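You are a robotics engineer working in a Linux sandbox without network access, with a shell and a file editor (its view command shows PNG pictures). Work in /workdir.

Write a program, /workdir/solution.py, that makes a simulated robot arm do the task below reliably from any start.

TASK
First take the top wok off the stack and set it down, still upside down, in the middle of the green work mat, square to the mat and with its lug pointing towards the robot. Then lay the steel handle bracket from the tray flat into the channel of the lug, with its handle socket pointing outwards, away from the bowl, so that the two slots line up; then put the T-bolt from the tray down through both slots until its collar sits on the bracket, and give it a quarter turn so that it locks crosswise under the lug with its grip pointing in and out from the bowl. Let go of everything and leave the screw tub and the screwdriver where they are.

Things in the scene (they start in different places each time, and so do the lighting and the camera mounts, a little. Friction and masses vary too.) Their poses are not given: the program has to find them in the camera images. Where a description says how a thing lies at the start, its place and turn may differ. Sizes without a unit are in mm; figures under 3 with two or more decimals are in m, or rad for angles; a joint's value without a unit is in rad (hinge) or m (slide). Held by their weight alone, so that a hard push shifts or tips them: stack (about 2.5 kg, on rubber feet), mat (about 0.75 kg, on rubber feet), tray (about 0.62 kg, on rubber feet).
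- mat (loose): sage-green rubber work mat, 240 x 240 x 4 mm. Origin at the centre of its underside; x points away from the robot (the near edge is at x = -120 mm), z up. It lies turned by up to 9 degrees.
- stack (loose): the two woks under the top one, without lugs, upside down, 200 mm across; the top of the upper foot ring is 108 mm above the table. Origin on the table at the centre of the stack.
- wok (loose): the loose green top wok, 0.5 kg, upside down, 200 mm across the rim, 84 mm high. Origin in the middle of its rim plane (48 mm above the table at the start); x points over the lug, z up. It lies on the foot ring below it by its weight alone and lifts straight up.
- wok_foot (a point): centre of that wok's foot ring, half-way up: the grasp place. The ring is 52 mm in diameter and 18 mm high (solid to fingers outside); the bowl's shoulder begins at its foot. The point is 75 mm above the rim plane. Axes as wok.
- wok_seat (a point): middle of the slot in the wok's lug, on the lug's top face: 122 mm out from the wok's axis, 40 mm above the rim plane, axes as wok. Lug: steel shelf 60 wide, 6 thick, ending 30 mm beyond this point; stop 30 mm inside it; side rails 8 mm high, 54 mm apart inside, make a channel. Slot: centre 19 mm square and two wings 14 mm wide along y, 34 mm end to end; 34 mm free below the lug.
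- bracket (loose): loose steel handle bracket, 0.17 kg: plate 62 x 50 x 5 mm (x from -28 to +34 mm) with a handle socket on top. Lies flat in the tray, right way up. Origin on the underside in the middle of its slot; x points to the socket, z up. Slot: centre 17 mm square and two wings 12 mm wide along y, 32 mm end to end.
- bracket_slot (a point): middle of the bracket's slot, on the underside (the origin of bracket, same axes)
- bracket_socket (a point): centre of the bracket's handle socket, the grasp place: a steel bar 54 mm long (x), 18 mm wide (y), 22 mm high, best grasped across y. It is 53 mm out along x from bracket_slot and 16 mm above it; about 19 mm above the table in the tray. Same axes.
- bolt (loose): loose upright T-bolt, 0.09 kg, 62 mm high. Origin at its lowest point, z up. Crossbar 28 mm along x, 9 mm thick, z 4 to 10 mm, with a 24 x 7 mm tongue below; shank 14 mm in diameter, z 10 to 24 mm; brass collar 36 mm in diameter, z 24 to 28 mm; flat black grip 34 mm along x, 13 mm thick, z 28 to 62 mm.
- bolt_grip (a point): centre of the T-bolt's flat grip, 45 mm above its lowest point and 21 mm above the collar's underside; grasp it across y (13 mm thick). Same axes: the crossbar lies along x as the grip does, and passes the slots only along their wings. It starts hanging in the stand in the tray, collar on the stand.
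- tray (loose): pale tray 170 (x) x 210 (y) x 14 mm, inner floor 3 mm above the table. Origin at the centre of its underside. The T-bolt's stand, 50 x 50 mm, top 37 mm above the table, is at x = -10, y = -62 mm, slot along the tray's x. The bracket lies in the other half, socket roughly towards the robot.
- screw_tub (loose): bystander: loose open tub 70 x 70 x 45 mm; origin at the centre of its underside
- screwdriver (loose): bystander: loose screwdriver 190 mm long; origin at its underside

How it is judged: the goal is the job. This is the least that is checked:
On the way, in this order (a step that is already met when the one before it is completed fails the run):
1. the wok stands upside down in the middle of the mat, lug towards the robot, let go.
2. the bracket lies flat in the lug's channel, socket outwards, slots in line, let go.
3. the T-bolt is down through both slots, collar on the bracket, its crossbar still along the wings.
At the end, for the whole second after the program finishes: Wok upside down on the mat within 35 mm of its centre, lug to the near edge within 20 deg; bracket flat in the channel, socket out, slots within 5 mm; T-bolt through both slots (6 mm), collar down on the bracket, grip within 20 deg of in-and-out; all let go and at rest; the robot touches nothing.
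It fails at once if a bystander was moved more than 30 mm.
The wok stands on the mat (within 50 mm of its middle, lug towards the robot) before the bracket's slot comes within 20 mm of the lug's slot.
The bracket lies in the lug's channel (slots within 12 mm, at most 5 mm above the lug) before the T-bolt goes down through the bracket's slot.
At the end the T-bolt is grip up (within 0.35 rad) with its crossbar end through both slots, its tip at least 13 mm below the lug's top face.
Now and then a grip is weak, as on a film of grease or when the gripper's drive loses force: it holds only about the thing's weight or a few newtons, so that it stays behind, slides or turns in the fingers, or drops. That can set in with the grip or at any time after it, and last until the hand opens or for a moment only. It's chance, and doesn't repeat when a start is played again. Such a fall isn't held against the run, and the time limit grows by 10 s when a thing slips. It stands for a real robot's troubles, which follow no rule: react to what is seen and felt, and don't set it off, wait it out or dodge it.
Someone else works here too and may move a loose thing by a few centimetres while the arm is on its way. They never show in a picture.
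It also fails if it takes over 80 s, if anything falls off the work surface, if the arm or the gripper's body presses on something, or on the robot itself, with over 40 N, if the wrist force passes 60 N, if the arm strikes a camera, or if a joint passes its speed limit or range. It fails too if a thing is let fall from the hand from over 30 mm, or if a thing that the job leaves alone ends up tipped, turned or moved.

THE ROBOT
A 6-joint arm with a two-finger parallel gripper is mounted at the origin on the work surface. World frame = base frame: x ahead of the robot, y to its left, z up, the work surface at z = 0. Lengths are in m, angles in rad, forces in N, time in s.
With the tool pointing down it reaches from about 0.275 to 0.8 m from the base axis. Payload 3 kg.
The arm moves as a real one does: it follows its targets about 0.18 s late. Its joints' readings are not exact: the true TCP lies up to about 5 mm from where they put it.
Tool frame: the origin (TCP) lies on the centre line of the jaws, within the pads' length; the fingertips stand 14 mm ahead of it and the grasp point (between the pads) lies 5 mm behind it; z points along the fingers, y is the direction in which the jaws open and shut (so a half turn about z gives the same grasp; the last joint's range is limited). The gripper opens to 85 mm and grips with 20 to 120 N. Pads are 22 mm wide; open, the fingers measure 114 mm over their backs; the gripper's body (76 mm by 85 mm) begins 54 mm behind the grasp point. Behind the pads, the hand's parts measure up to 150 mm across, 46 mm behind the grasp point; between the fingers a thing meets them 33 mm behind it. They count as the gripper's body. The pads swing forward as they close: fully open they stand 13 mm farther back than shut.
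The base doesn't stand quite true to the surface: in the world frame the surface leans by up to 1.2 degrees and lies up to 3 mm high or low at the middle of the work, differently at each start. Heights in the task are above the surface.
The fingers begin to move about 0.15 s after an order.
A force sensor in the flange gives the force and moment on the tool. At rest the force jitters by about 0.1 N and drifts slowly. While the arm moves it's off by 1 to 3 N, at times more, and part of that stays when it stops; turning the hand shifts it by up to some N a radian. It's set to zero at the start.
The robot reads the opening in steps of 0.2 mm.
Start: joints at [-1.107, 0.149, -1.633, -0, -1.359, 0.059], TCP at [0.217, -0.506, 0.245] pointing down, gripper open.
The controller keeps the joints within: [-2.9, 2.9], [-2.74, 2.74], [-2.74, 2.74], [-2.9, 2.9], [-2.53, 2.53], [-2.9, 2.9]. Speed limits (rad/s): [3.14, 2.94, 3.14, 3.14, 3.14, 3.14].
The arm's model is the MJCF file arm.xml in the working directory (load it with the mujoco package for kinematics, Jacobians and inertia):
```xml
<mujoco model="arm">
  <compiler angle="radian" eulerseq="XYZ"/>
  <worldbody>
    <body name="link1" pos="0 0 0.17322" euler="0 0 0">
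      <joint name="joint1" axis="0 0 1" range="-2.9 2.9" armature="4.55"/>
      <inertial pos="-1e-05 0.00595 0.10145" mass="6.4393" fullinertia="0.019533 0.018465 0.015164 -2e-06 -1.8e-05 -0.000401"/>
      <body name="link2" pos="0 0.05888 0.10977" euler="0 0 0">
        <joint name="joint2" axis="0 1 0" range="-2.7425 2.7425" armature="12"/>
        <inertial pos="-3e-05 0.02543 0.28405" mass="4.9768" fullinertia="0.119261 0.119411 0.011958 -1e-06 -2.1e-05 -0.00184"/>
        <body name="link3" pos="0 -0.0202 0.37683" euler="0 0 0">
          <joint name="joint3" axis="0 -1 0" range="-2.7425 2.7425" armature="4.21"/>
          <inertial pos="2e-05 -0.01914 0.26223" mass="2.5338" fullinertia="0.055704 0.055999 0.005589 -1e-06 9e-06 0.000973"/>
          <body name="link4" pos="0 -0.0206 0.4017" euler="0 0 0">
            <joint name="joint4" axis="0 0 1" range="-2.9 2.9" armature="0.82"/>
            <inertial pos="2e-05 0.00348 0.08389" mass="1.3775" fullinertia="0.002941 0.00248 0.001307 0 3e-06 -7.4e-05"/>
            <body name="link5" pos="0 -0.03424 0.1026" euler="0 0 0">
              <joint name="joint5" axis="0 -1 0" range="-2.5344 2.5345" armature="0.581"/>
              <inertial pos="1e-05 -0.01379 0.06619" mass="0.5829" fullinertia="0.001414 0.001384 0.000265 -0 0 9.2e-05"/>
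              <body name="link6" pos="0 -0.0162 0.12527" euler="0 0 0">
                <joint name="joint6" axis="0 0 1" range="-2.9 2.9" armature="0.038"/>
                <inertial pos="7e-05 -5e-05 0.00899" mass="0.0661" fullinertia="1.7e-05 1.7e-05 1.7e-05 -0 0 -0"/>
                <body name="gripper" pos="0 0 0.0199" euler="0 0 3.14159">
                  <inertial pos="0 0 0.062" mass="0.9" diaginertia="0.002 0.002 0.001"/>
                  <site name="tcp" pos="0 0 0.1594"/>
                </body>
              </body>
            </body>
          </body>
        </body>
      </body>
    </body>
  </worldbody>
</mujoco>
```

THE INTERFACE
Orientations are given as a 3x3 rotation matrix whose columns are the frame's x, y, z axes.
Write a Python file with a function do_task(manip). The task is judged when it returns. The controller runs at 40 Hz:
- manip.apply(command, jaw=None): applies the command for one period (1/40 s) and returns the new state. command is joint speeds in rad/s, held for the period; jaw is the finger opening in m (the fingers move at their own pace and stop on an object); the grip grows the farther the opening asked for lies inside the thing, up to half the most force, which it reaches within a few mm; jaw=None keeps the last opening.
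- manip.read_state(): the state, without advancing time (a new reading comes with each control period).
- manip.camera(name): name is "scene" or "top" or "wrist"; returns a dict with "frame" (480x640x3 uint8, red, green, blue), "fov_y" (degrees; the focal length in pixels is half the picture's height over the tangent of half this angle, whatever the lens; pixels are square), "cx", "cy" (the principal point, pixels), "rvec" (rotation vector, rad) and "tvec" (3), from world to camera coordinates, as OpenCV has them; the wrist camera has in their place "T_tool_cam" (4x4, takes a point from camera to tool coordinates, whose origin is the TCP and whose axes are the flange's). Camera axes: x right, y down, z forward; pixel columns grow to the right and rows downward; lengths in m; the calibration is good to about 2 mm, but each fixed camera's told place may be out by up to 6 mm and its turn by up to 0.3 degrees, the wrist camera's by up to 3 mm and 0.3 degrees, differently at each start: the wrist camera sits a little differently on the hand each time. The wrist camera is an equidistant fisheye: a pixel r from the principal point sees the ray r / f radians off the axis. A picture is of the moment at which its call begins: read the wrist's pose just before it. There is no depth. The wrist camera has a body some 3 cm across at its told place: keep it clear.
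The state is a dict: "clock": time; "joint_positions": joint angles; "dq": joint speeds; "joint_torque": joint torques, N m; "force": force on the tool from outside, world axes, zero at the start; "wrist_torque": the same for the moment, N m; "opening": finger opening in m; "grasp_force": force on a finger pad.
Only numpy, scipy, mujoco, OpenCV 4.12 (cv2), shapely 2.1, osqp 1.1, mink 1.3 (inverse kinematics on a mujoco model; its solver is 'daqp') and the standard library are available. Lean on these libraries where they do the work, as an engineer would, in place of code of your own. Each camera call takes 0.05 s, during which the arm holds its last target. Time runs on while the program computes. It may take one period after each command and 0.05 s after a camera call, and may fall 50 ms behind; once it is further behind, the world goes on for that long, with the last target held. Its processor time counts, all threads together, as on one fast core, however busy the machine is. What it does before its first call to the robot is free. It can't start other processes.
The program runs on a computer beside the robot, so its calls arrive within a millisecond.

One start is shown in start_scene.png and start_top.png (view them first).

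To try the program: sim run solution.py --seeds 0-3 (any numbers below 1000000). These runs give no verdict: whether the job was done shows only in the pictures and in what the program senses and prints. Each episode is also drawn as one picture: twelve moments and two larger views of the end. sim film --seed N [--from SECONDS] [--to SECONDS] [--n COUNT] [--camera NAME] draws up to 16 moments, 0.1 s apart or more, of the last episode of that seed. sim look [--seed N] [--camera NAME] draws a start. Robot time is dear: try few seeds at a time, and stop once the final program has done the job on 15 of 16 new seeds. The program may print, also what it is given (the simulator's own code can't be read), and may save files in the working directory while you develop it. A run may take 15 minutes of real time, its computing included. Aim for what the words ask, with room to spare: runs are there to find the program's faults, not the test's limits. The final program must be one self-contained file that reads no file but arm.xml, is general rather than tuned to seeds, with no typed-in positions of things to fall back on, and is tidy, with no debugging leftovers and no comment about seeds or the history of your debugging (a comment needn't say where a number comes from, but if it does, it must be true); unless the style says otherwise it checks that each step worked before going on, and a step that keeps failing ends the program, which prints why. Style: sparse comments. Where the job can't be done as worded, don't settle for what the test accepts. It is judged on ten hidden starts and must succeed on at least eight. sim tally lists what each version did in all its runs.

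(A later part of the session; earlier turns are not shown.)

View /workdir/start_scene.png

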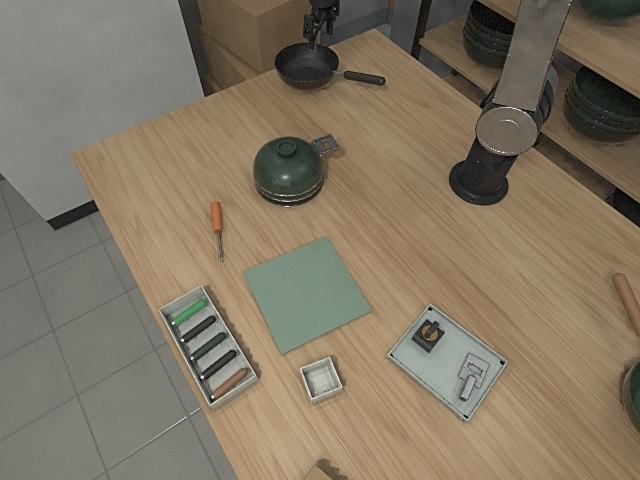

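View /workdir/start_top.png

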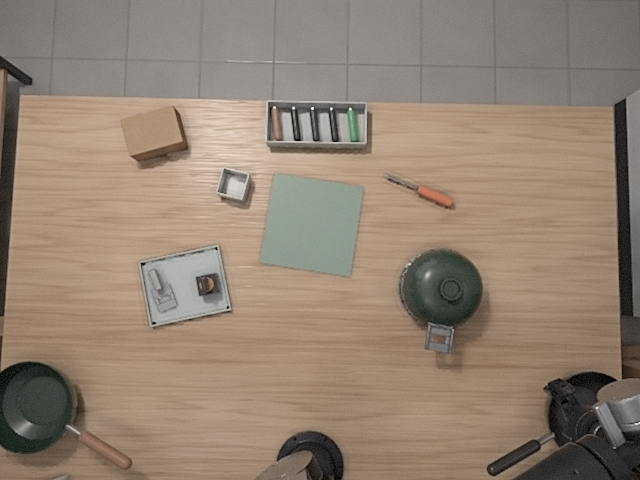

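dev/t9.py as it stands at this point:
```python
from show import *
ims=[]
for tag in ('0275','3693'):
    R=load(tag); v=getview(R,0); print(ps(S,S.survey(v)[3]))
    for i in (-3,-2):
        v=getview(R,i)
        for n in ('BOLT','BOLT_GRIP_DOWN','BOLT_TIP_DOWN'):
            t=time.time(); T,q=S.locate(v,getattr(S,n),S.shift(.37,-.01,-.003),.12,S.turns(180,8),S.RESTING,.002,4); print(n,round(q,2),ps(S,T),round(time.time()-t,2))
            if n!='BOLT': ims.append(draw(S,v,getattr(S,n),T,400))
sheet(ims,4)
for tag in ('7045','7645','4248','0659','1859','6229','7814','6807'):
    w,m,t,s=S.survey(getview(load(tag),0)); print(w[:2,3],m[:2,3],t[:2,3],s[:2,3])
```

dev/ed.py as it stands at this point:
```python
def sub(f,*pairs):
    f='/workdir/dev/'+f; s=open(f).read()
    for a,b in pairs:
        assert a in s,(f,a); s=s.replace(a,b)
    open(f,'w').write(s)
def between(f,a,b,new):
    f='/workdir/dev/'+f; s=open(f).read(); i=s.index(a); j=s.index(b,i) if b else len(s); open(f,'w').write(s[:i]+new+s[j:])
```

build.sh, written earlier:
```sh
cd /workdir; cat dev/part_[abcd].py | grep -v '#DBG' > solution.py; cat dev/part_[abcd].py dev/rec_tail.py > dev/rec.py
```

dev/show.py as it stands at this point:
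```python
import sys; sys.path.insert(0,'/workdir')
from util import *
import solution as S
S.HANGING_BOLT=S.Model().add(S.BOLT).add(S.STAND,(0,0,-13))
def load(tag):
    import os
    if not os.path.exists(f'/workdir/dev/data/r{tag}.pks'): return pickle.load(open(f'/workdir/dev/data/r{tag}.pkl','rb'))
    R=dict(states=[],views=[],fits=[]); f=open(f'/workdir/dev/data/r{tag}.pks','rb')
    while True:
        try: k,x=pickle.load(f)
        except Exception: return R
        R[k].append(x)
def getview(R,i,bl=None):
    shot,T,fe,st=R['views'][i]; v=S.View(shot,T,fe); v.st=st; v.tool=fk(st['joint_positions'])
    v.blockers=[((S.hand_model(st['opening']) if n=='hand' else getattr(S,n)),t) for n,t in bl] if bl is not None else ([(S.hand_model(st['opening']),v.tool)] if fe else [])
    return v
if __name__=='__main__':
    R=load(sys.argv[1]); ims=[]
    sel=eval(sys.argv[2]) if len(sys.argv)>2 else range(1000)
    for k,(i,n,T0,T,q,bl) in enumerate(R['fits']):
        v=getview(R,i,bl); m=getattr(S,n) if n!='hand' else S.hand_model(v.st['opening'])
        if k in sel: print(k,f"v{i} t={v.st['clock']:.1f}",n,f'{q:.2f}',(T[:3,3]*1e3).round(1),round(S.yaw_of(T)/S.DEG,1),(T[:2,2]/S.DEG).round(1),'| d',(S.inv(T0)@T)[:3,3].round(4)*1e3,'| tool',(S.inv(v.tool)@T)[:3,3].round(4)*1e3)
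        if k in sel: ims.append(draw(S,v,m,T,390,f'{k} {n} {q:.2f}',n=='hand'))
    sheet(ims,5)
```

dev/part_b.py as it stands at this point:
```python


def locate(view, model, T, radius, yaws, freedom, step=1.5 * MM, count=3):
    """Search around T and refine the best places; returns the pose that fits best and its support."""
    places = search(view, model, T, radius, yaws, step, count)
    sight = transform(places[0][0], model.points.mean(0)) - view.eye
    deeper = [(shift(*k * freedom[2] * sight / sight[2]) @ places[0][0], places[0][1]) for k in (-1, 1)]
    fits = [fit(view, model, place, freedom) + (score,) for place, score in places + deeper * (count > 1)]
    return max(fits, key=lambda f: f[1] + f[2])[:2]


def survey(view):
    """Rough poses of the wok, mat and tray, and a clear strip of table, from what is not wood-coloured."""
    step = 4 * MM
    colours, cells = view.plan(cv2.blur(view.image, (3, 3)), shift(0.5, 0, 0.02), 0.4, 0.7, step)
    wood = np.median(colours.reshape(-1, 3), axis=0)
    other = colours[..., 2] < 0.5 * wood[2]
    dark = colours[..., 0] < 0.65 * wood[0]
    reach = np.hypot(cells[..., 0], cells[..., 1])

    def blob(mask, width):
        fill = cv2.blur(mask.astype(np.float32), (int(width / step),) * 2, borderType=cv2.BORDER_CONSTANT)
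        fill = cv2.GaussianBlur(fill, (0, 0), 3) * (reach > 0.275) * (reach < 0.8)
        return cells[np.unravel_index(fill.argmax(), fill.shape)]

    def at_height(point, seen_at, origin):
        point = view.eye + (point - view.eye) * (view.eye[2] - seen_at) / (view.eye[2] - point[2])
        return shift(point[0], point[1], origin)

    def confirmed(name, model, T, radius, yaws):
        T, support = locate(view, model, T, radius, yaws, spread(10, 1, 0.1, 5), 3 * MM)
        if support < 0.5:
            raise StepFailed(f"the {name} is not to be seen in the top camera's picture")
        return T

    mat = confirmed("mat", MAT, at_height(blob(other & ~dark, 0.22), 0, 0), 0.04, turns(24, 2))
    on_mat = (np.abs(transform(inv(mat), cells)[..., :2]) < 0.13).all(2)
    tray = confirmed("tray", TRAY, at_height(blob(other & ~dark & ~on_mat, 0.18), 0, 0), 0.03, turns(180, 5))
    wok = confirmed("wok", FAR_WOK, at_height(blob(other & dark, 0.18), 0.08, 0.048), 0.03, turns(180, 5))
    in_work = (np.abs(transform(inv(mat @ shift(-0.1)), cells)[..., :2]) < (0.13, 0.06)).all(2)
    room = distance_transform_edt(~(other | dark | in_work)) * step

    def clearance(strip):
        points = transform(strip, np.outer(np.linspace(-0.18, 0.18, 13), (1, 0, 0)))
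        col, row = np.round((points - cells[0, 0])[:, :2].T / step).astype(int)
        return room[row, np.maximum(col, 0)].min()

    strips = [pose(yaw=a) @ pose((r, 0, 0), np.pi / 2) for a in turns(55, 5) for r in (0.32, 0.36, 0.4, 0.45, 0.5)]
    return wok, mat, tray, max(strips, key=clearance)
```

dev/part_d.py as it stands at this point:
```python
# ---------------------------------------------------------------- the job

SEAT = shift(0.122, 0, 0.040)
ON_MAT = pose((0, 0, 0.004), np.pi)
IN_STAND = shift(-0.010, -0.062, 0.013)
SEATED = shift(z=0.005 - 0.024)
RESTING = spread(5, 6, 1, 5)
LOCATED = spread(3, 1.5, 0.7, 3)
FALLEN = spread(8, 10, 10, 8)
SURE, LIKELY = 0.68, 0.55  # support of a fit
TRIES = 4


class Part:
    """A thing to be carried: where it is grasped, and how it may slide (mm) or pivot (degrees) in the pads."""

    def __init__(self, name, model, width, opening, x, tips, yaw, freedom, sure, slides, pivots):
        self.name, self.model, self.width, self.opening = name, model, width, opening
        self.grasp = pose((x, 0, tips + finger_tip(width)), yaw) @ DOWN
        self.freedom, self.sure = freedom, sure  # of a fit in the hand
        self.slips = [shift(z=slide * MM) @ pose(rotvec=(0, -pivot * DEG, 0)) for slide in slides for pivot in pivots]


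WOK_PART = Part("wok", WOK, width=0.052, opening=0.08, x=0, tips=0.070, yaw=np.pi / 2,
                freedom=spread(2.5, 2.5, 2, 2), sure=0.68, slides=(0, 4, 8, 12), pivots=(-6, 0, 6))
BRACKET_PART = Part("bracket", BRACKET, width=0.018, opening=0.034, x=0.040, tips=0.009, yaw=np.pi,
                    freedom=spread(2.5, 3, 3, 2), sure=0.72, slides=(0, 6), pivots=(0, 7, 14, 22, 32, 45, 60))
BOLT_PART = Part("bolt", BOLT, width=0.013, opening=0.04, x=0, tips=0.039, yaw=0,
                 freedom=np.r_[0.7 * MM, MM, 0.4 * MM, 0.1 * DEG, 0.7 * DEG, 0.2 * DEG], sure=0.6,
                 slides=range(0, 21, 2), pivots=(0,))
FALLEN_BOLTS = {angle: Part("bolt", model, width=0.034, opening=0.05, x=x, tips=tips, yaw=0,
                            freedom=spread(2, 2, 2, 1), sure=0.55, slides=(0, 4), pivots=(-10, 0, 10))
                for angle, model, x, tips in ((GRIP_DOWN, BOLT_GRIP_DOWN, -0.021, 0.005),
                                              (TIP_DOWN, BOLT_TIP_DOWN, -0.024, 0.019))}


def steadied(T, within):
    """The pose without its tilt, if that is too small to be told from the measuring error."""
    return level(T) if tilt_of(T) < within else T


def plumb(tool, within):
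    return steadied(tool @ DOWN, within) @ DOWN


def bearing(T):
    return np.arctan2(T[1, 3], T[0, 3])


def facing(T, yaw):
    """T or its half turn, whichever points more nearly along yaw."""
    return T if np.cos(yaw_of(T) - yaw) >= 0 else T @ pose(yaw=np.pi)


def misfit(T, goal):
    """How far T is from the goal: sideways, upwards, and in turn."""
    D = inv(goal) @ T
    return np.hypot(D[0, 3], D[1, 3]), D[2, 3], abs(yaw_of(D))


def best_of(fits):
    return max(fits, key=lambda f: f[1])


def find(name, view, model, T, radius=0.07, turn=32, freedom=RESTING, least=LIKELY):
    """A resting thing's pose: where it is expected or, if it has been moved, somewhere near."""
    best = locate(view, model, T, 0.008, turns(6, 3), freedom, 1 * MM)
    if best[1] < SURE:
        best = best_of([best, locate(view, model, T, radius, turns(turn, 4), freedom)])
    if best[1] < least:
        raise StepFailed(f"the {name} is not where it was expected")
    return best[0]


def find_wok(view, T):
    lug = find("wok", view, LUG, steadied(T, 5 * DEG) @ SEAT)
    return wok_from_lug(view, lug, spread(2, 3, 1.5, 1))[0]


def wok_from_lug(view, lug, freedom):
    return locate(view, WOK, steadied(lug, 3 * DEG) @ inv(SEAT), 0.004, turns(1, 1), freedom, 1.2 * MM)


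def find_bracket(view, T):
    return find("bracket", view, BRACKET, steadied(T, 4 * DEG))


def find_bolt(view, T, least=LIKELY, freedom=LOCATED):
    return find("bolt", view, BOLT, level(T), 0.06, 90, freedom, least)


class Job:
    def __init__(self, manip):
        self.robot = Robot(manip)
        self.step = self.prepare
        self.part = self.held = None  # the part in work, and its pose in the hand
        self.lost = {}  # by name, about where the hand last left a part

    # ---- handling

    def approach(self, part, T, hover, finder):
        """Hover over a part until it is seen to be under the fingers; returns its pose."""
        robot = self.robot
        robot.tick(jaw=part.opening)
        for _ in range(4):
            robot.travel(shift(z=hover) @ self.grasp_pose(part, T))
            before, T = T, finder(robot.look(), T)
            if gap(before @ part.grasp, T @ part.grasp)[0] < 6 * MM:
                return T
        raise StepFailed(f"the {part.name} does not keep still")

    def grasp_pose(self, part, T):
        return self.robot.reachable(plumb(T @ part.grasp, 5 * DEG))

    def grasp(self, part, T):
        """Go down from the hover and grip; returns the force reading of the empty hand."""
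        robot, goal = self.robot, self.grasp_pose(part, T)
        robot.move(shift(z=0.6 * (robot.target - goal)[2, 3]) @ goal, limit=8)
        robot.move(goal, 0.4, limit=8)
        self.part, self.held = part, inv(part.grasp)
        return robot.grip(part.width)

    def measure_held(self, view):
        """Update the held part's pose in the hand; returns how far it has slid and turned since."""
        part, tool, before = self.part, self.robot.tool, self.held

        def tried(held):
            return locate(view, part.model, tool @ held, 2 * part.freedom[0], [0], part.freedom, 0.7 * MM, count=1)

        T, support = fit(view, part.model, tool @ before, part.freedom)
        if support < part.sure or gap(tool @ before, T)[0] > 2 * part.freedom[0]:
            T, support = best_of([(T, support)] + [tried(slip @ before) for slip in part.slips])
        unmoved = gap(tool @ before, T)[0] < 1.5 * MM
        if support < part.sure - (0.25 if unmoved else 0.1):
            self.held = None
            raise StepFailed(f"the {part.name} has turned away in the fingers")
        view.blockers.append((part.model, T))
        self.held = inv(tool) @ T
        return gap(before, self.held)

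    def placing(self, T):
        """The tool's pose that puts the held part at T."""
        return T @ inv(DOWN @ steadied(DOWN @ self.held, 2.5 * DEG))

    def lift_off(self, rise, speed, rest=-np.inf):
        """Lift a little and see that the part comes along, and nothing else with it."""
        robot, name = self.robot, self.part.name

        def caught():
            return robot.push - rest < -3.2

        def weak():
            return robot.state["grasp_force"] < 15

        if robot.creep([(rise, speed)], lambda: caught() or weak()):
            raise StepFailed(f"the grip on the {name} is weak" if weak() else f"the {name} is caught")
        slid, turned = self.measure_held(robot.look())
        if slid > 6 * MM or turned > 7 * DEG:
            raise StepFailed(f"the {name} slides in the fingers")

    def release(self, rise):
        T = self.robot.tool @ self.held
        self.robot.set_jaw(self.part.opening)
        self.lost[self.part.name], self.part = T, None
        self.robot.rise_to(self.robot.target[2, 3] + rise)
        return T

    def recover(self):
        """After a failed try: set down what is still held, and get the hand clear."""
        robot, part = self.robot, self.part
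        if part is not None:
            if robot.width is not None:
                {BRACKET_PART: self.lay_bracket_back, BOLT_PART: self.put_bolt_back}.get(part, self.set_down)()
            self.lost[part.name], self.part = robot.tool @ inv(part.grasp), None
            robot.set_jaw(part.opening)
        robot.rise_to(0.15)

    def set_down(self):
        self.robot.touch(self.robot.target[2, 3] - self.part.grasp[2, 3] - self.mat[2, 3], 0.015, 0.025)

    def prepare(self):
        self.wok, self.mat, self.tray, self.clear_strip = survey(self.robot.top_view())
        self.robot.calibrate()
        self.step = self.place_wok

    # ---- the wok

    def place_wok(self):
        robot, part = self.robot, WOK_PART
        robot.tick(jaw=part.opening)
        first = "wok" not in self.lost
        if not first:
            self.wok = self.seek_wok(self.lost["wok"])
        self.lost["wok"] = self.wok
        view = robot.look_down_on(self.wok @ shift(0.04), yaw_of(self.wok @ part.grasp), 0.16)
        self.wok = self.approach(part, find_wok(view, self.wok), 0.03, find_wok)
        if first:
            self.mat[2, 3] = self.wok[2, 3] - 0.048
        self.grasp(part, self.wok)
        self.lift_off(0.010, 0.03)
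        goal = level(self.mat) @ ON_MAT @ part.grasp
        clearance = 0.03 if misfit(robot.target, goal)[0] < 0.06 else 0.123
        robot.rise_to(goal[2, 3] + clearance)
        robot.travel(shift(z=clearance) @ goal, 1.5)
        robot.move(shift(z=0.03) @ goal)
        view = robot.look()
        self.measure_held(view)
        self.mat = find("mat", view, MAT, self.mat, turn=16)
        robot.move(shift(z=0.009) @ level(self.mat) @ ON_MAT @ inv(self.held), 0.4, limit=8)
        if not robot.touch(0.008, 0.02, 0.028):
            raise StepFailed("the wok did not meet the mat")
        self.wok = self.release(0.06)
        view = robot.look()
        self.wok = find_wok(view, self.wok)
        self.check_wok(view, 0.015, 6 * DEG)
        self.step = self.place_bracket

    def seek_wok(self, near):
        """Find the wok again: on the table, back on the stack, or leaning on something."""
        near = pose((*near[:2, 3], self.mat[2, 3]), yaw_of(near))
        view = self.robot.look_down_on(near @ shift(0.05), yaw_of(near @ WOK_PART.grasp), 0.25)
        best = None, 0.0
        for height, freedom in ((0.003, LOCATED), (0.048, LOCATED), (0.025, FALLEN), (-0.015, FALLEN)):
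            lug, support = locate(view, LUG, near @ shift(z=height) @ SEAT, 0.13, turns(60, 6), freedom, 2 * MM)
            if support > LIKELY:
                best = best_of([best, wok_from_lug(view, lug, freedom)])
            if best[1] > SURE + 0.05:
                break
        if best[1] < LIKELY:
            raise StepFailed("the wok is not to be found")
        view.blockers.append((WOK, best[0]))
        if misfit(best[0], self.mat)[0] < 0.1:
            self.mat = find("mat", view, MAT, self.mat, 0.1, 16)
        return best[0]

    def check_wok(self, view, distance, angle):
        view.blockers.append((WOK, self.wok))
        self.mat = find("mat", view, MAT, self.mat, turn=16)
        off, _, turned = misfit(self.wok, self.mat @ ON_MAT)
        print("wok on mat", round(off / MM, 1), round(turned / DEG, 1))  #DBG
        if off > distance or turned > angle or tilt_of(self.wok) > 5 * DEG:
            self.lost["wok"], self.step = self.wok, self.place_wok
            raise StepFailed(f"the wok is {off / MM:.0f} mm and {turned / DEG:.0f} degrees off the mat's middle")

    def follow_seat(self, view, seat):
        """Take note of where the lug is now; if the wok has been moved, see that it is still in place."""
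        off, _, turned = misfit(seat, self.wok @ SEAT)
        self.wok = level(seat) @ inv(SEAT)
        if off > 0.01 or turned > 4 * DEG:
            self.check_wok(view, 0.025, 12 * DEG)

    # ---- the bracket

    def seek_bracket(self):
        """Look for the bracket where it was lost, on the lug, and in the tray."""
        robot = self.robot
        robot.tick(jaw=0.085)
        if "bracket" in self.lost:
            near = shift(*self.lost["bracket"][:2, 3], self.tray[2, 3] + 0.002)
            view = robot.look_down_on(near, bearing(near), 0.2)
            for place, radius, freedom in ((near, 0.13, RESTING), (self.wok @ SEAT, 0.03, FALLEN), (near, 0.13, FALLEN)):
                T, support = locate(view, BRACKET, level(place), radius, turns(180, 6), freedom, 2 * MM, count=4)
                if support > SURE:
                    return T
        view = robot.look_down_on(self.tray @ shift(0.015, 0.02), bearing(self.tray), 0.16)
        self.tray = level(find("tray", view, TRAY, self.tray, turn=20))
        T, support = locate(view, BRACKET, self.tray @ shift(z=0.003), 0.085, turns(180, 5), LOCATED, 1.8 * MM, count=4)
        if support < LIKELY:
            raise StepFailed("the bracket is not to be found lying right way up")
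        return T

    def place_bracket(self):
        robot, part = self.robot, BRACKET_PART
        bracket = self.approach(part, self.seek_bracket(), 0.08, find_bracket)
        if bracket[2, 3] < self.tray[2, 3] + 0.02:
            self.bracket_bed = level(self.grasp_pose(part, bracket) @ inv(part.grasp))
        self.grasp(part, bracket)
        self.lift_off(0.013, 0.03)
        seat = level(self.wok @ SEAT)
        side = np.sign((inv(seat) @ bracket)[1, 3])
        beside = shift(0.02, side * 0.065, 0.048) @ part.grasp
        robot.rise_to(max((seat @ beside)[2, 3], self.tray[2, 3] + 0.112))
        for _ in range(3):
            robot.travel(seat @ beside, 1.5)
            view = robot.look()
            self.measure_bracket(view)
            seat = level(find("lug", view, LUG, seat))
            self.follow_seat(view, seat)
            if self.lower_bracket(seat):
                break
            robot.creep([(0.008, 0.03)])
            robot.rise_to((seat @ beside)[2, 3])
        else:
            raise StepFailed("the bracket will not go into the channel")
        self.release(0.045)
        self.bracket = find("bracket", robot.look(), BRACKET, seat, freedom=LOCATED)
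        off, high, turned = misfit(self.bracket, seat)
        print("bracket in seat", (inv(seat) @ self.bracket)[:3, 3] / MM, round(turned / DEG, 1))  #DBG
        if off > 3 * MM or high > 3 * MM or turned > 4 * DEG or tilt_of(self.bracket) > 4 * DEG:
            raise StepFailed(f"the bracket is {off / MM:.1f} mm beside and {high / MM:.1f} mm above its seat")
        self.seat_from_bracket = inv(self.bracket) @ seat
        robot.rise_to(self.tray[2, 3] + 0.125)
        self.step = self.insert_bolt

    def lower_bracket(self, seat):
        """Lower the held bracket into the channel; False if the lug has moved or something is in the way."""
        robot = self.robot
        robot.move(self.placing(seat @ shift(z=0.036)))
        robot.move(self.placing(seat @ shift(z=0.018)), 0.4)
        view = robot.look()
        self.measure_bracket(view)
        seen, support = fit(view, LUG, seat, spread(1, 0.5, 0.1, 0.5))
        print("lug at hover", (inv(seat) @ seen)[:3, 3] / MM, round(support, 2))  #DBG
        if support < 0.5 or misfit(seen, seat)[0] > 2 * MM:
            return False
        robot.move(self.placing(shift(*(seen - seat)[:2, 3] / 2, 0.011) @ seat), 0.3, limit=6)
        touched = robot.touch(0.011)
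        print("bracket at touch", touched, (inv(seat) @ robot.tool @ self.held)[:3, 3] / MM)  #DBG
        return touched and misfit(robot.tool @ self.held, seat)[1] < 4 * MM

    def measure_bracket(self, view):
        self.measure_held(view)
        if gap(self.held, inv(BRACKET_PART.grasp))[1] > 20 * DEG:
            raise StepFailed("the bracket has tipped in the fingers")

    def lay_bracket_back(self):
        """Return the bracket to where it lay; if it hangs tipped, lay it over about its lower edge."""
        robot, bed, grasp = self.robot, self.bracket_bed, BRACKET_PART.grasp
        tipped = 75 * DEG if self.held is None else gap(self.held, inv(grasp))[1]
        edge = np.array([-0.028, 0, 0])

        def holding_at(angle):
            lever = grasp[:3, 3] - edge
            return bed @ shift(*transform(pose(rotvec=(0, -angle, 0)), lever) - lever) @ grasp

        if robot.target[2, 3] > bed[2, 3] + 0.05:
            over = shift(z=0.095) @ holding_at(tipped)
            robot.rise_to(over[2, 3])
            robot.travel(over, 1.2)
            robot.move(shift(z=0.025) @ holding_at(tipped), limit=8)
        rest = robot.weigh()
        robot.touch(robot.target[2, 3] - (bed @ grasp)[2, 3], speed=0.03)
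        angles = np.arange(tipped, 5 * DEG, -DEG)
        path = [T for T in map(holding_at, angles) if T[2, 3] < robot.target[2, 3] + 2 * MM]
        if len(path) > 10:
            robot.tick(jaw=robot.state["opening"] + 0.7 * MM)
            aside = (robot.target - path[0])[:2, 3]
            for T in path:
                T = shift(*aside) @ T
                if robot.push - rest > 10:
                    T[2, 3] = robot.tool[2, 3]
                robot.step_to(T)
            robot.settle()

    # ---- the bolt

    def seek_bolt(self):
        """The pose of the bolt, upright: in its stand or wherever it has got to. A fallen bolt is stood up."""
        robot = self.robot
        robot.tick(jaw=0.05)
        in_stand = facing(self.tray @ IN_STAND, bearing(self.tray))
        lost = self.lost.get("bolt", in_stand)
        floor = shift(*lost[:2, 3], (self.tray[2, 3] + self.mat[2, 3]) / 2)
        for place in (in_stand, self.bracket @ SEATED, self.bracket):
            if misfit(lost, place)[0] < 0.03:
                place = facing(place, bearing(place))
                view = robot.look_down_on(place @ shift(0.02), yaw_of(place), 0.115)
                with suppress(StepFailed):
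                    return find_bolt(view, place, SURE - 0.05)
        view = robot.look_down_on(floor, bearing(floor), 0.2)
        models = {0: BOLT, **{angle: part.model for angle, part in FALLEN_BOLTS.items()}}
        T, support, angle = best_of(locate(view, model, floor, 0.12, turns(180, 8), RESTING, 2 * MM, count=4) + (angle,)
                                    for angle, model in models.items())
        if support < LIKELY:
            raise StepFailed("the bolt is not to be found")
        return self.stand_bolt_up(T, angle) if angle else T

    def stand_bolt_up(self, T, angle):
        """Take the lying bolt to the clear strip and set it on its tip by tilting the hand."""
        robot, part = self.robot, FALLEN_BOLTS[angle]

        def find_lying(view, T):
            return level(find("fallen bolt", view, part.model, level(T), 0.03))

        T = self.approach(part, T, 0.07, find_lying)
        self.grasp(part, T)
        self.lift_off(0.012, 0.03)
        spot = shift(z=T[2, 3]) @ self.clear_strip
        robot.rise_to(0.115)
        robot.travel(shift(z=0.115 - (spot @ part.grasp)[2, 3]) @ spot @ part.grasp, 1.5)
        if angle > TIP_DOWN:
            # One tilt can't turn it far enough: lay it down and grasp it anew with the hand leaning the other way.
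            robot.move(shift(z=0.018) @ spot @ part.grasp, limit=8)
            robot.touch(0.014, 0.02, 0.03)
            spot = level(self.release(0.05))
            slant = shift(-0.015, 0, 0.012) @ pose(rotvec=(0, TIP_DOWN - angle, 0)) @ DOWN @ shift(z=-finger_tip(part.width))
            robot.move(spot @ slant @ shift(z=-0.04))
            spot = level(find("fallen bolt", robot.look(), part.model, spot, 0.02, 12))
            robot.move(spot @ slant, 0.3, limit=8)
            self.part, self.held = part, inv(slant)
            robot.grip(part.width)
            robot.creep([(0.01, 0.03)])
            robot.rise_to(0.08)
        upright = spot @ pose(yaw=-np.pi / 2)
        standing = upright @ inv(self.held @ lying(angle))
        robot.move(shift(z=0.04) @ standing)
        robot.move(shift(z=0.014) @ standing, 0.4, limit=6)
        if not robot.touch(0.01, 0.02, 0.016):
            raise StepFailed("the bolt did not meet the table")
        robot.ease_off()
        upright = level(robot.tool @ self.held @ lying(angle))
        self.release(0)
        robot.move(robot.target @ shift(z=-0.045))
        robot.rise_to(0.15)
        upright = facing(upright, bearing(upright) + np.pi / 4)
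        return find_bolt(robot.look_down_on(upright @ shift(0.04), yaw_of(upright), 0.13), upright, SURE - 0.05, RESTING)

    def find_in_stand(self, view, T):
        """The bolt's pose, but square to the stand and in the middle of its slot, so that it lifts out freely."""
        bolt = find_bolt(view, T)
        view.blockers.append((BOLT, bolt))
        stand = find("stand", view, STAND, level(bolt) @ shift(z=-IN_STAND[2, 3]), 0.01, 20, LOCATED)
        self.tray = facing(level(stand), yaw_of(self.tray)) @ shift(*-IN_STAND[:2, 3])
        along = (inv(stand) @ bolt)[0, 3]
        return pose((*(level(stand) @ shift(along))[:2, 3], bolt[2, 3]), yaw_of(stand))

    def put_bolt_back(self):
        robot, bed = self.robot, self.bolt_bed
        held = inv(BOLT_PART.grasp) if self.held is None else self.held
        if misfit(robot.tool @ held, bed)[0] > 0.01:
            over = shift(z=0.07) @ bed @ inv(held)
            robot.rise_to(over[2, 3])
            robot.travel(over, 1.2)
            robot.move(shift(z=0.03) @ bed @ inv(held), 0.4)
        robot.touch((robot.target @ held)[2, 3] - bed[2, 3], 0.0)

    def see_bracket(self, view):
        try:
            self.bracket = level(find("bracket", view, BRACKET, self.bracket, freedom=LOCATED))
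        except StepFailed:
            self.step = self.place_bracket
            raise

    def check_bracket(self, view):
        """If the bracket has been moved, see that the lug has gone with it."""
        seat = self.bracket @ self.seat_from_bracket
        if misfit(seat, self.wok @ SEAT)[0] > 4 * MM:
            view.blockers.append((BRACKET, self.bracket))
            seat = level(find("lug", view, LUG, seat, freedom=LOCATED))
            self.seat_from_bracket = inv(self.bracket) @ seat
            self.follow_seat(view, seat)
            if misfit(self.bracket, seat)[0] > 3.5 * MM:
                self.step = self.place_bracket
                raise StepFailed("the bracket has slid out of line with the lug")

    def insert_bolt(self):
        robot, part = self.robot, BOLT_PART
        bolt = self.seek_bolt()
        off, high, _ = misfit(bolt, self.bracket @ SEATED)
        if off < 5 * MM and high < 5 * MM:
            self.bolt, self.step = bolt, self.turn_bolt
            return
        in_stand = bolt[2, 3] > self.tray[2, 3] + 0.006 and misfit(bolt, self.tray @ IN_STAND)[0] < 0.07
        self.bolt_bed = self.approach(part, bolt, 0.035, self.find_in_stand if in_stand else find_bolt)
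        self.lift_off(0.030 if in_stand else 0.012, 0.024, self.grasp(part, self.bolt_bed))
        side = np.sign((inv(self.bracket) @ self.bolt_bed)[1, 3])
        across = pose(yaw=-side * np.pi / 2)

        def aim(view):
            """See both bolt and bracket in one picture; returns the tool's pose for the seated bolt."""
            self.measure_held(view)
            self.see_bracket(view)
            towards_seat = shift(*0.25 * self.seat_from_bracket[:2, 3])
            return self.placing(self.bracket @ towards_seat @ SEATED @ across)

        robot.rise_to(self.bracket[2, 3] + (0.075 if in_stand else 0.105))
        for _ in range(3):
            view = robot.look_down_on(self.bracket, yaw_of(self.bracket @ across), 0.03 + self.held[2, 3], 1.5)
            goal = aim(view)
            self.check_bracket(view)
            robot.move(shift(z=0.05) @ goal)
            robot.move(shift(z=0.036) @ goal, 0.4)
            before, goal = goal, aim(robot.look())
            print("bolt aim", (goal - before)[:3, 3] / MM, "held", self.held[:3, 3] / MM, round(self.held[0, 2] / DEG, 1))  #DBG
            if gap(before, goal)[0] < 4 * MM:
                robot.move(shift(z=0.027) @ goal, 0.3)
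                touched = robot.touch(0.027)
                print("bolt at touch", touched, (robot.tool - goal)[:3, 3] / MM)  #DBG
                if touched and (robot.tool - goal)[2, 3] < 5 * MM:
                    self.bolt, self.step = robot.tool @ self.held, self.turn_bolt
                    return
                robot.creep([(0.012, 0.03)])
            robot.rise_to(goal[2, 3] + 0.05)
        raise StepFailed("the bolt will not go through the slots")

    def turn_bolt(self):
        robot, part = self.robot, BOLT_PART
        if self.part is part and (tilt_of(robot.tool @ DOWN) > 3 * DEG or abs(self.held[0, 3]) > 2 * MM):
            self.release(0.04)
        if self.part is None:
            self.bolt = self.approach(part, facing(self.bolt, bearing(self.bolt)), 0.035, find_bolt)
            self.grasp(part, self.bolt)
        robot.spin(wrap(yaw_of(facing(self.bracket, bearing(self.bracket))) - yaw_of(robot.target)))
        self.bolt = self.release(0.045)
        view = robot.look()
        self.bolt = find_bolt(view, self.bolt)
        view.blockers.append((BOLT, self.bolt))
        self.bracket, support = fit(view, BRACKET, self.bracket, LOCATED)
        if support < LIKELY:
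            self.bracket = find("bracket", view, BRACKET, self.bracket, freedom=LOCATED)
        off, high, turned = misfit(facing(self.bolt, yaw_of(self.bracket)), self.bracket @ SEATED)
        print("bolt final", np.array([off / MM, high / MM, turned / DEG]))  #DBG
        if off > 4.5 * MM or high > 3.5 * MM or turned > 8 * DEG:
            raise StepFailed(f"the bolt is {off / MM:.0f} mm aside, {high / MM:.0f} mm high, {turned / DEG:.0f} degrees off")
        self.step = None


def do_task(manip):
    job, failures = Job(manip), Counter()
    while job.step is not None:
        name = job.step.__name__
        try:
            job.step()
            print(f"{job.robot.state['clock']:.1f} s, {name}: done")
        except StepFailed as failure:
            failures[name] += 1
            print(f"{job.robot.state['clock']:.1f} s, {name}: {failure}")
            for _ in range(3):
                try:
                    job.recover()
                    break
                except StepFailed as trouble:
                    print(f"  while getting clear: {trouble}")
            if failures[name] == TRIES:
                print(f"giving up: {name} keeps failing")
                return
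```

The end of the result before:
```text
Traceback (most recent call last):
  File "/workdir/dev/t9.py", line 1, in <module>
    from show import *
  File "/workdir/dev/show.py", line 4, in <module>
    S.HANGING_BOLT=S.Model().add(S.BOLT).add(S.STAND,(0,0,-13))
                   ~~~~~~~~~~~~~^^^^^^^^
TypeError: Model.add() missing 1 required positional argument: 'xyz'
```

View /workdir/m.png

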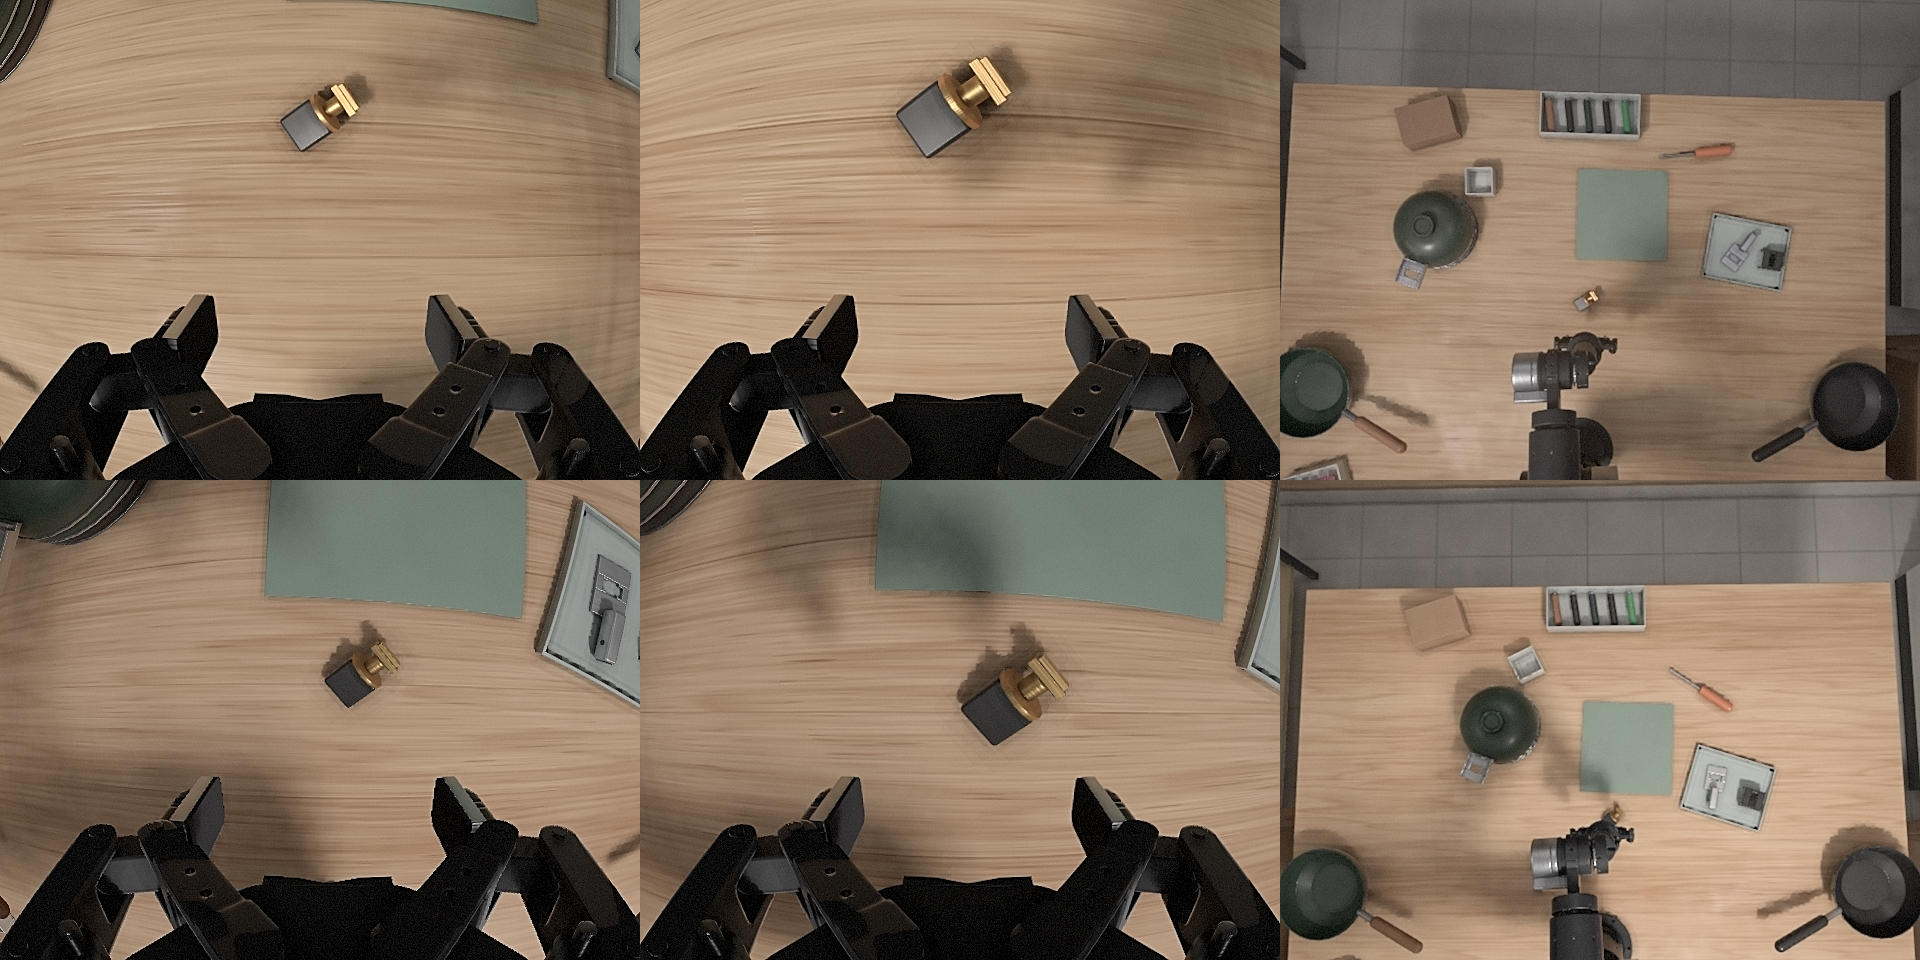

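```bash
cd /workdir/dev; sed -i 's/add(S.BOLT)\./add(S.BOLT,(0,0,0))./' show.py; OMP_NUM_THREADS=1 python t9.py
```

View /workdir/m.png

```text
[183.5445 262.1287   0.    ] yaw 145.0 n [0. 0.]
BOLT 0.42 [395.3109 -11.3568   1.4096] yaw -154.3 n [-0.2187 -0.0466] 0.27
BOLT_GRIP_DOWN 0.8 [391.7347  -6.1356  -2.609 ] yaw -56.2 n [0.0518 0.0007] 0.69
BOLT_TIP_DOWN 0.56 [390.2505  16.723  -26.2775] yaw 35.3 n [ 0.5251 -0.0235] 0.89
BOLT 0.45 [398.3474 -14.2656 -20.9895] yaw -120.0 n [0.2048 0.1497] 0.21
BOLT_GRIP_DOWN 0.93 [391.7742  -6.4728   0.0402] yaw -55.6 n [-0.2747  0.0242] 0.57
BOLT_TIP_DOWN 0.5 [374.8268  19.3356 -12.8845] yaw 121.7 n [-0.3478  0.4239] 0.8
[206.4875 294.8947   0.    ] yaw 145.0 n [0. 0.]
BOLT 0.37 [314.1545 -21.5746 -12.541 ] yaw 41.2 n [ 0.0593 -0.5735] 0.32
BOLT_GRIP_DOWN 0.81 [325.8197 -44.0043  -7.1857] yaw -48.6 n [-0.3677 -0.1311] 0.77
BOLT_TIP_DOWN 0.48 [308.1884 -35.9438 -10.584 ] yaw -141.9 n [-0.2461 -0.7211] 0.77
BOLT 0.32 [316.8651 -28.511   -1.4624] yaw -96.3 n [-0.0904 -0.345 ] 0.27
BOLT_GRIP_DOWN 0.84 [326.3003 -43.3689  -6.3622] yaw -49.0 n [-0.3859  0.1095] 0.69
BOLT_TIP_DOWN 0.43 [309.8353 -33.6278 -15.2266] yaw -144.0 n [-1.7483 -2.3446] 0.97
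[ 0.5189 -0.3874] [0.6477 0.0503] [0.5034 0.3466] [ 0.1835 -0.2621]
[0.5183 0.2473] [ 0.6243 -0.0726] [ 0.5636 -0.3944] [0.2263 0.2263]
[ 0.5347 -0.3783] [ 0.5603 -0.1003] [0.4208 0.4113] [0.2057 0.2451]
[0.5729 0.2954] [ 0.5769 -0.0792] [ 0.4355 -0.3873] [0.1835 0.2621]
[0.4613 0.261 ] [ 0.681  -0.0298] [ 0.425  -0.2276] [0.2451 0.2057]
[ 0.5594 -0.3858] [0.6281 0.0049] [0.5927 0.3312] [ 0.2065 -0.2949]
[0.6021 0.2371] [ 0.6456 -0.0178] [ 0.5233 -0.2625] [ 0.1835 -0.2621]
[ 0.4296 -0.3622] [0.5855 0.0448] [0.4526 0.3784] [ 0.2314 -0.2758]
```

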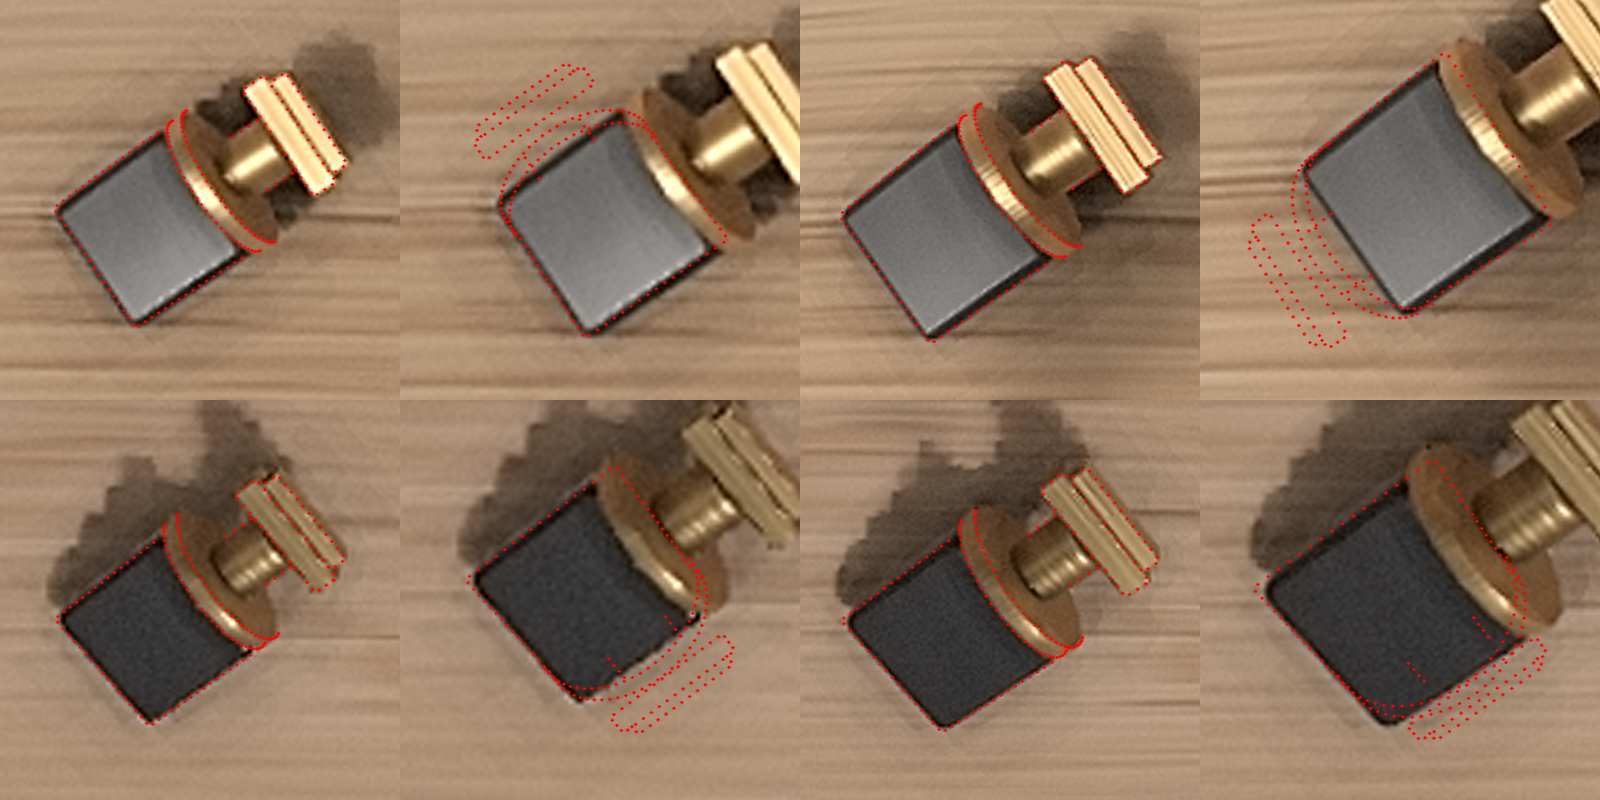

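```bash
cd /workdir/dev; python - <<'E'
from ed import *
sub('part_b.py',("turns(55, 5)","turns(45, 5)"),
("    def clearance(strip):","    def merit(strip):"),
("        return room[row, np.maximum(col, 0)].min()","        return min(room[row, np.maximum(col, 0)].min(), 0.09) - 0.01 * gap(strip, tray)[0]"),
("max(strips, key=clearance)","max(strips, key=merit)"))
between('part_d.py',"        models = {0: BOLT","    def stand_bolt_up",'''        for angle, model in ((GRIP_DOWN, BOLT_GRIP_DOWN), (TIP_DOWN, BOLT_TIP_DOWN), (0, BOLT)):
            T, support = locate(view, model, floor, 0.12, turns(180, 8), spread(5, 4, 3, 5), 2 * MM, count=4)
            if support > SURE - 0.04:
                return self.stand_bolt_up(T, angle) if angle else T
        raise StepFailed("the bolt is not to be found")

''')
E
sh build.sh; cat > mk_drop.sh <<'E'
# usage: mk_drop.sh PART DIST TICKS JAW
cd /workdir; cat dev/rec.py > dev/drop.py; cat >> dev/drop.py <<F
_J=[None]; _D={}
_ji=Job.__init__
def _ji2(self,m): _ji(self,m); _J[0]=self; _D.clear()
Job.__init__=_ji2
def _meddle(st,jaw):
    j=_J[0]
    if 'n' in _D:
        _D['n']+=1
        return $1.width-.01 if _D['n']==$3 else jaw
    if j is not None and j.part is $1 and j.robot.width:
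        p=j.robot.tool[:2,3]; _D.setdefault('p',p)
        if np.linalg.norm(p-_D['p'])>$2: _D['n']=0; print('LOOSEN',st['clock']); return $4
    return jaw
F
E
sh mk_drop.sh BOLT_PART 0.13 10 0.0135; cd ..; sim run dev/drop.py --seeds 12
```

```text
seed 12: ran (49.16 s, 2.51 s of it while the program computed)
  peaks (forces smoothed over 0.04 s; joint_speed as a share of its limit): {'wrist_N': 26.09, 'joint_speed': 0.74}
  printed:
    rec 9746
    1.2 s, prepare: done
    wok on mat 1.2 0.0
    12.4 s, place_wok: done
    lug at hover [-0.11 -0.83 -0.02] 0.71
    bracket at touch True [-0.51 -0.88  0.29]
    bracket in seat [-0.64 -0.8   0.69] 0.2
    25.6 s, place_bracket: done
    LOOSEN 32.525
    33.0 s, insert_bolt: the thing slipped out of the fingers
    38.1 s, insert_bolt: the hand met something on the way down
    42.5 s, insert_bolt: the hand met something on the way down
    46.8 s, insert_bolt: the hand met something on the way down
    giving up: insert_bolt keeps failing
seed 12 drawn, picture: /workdir/pics/film_18_12.png
1 run
```

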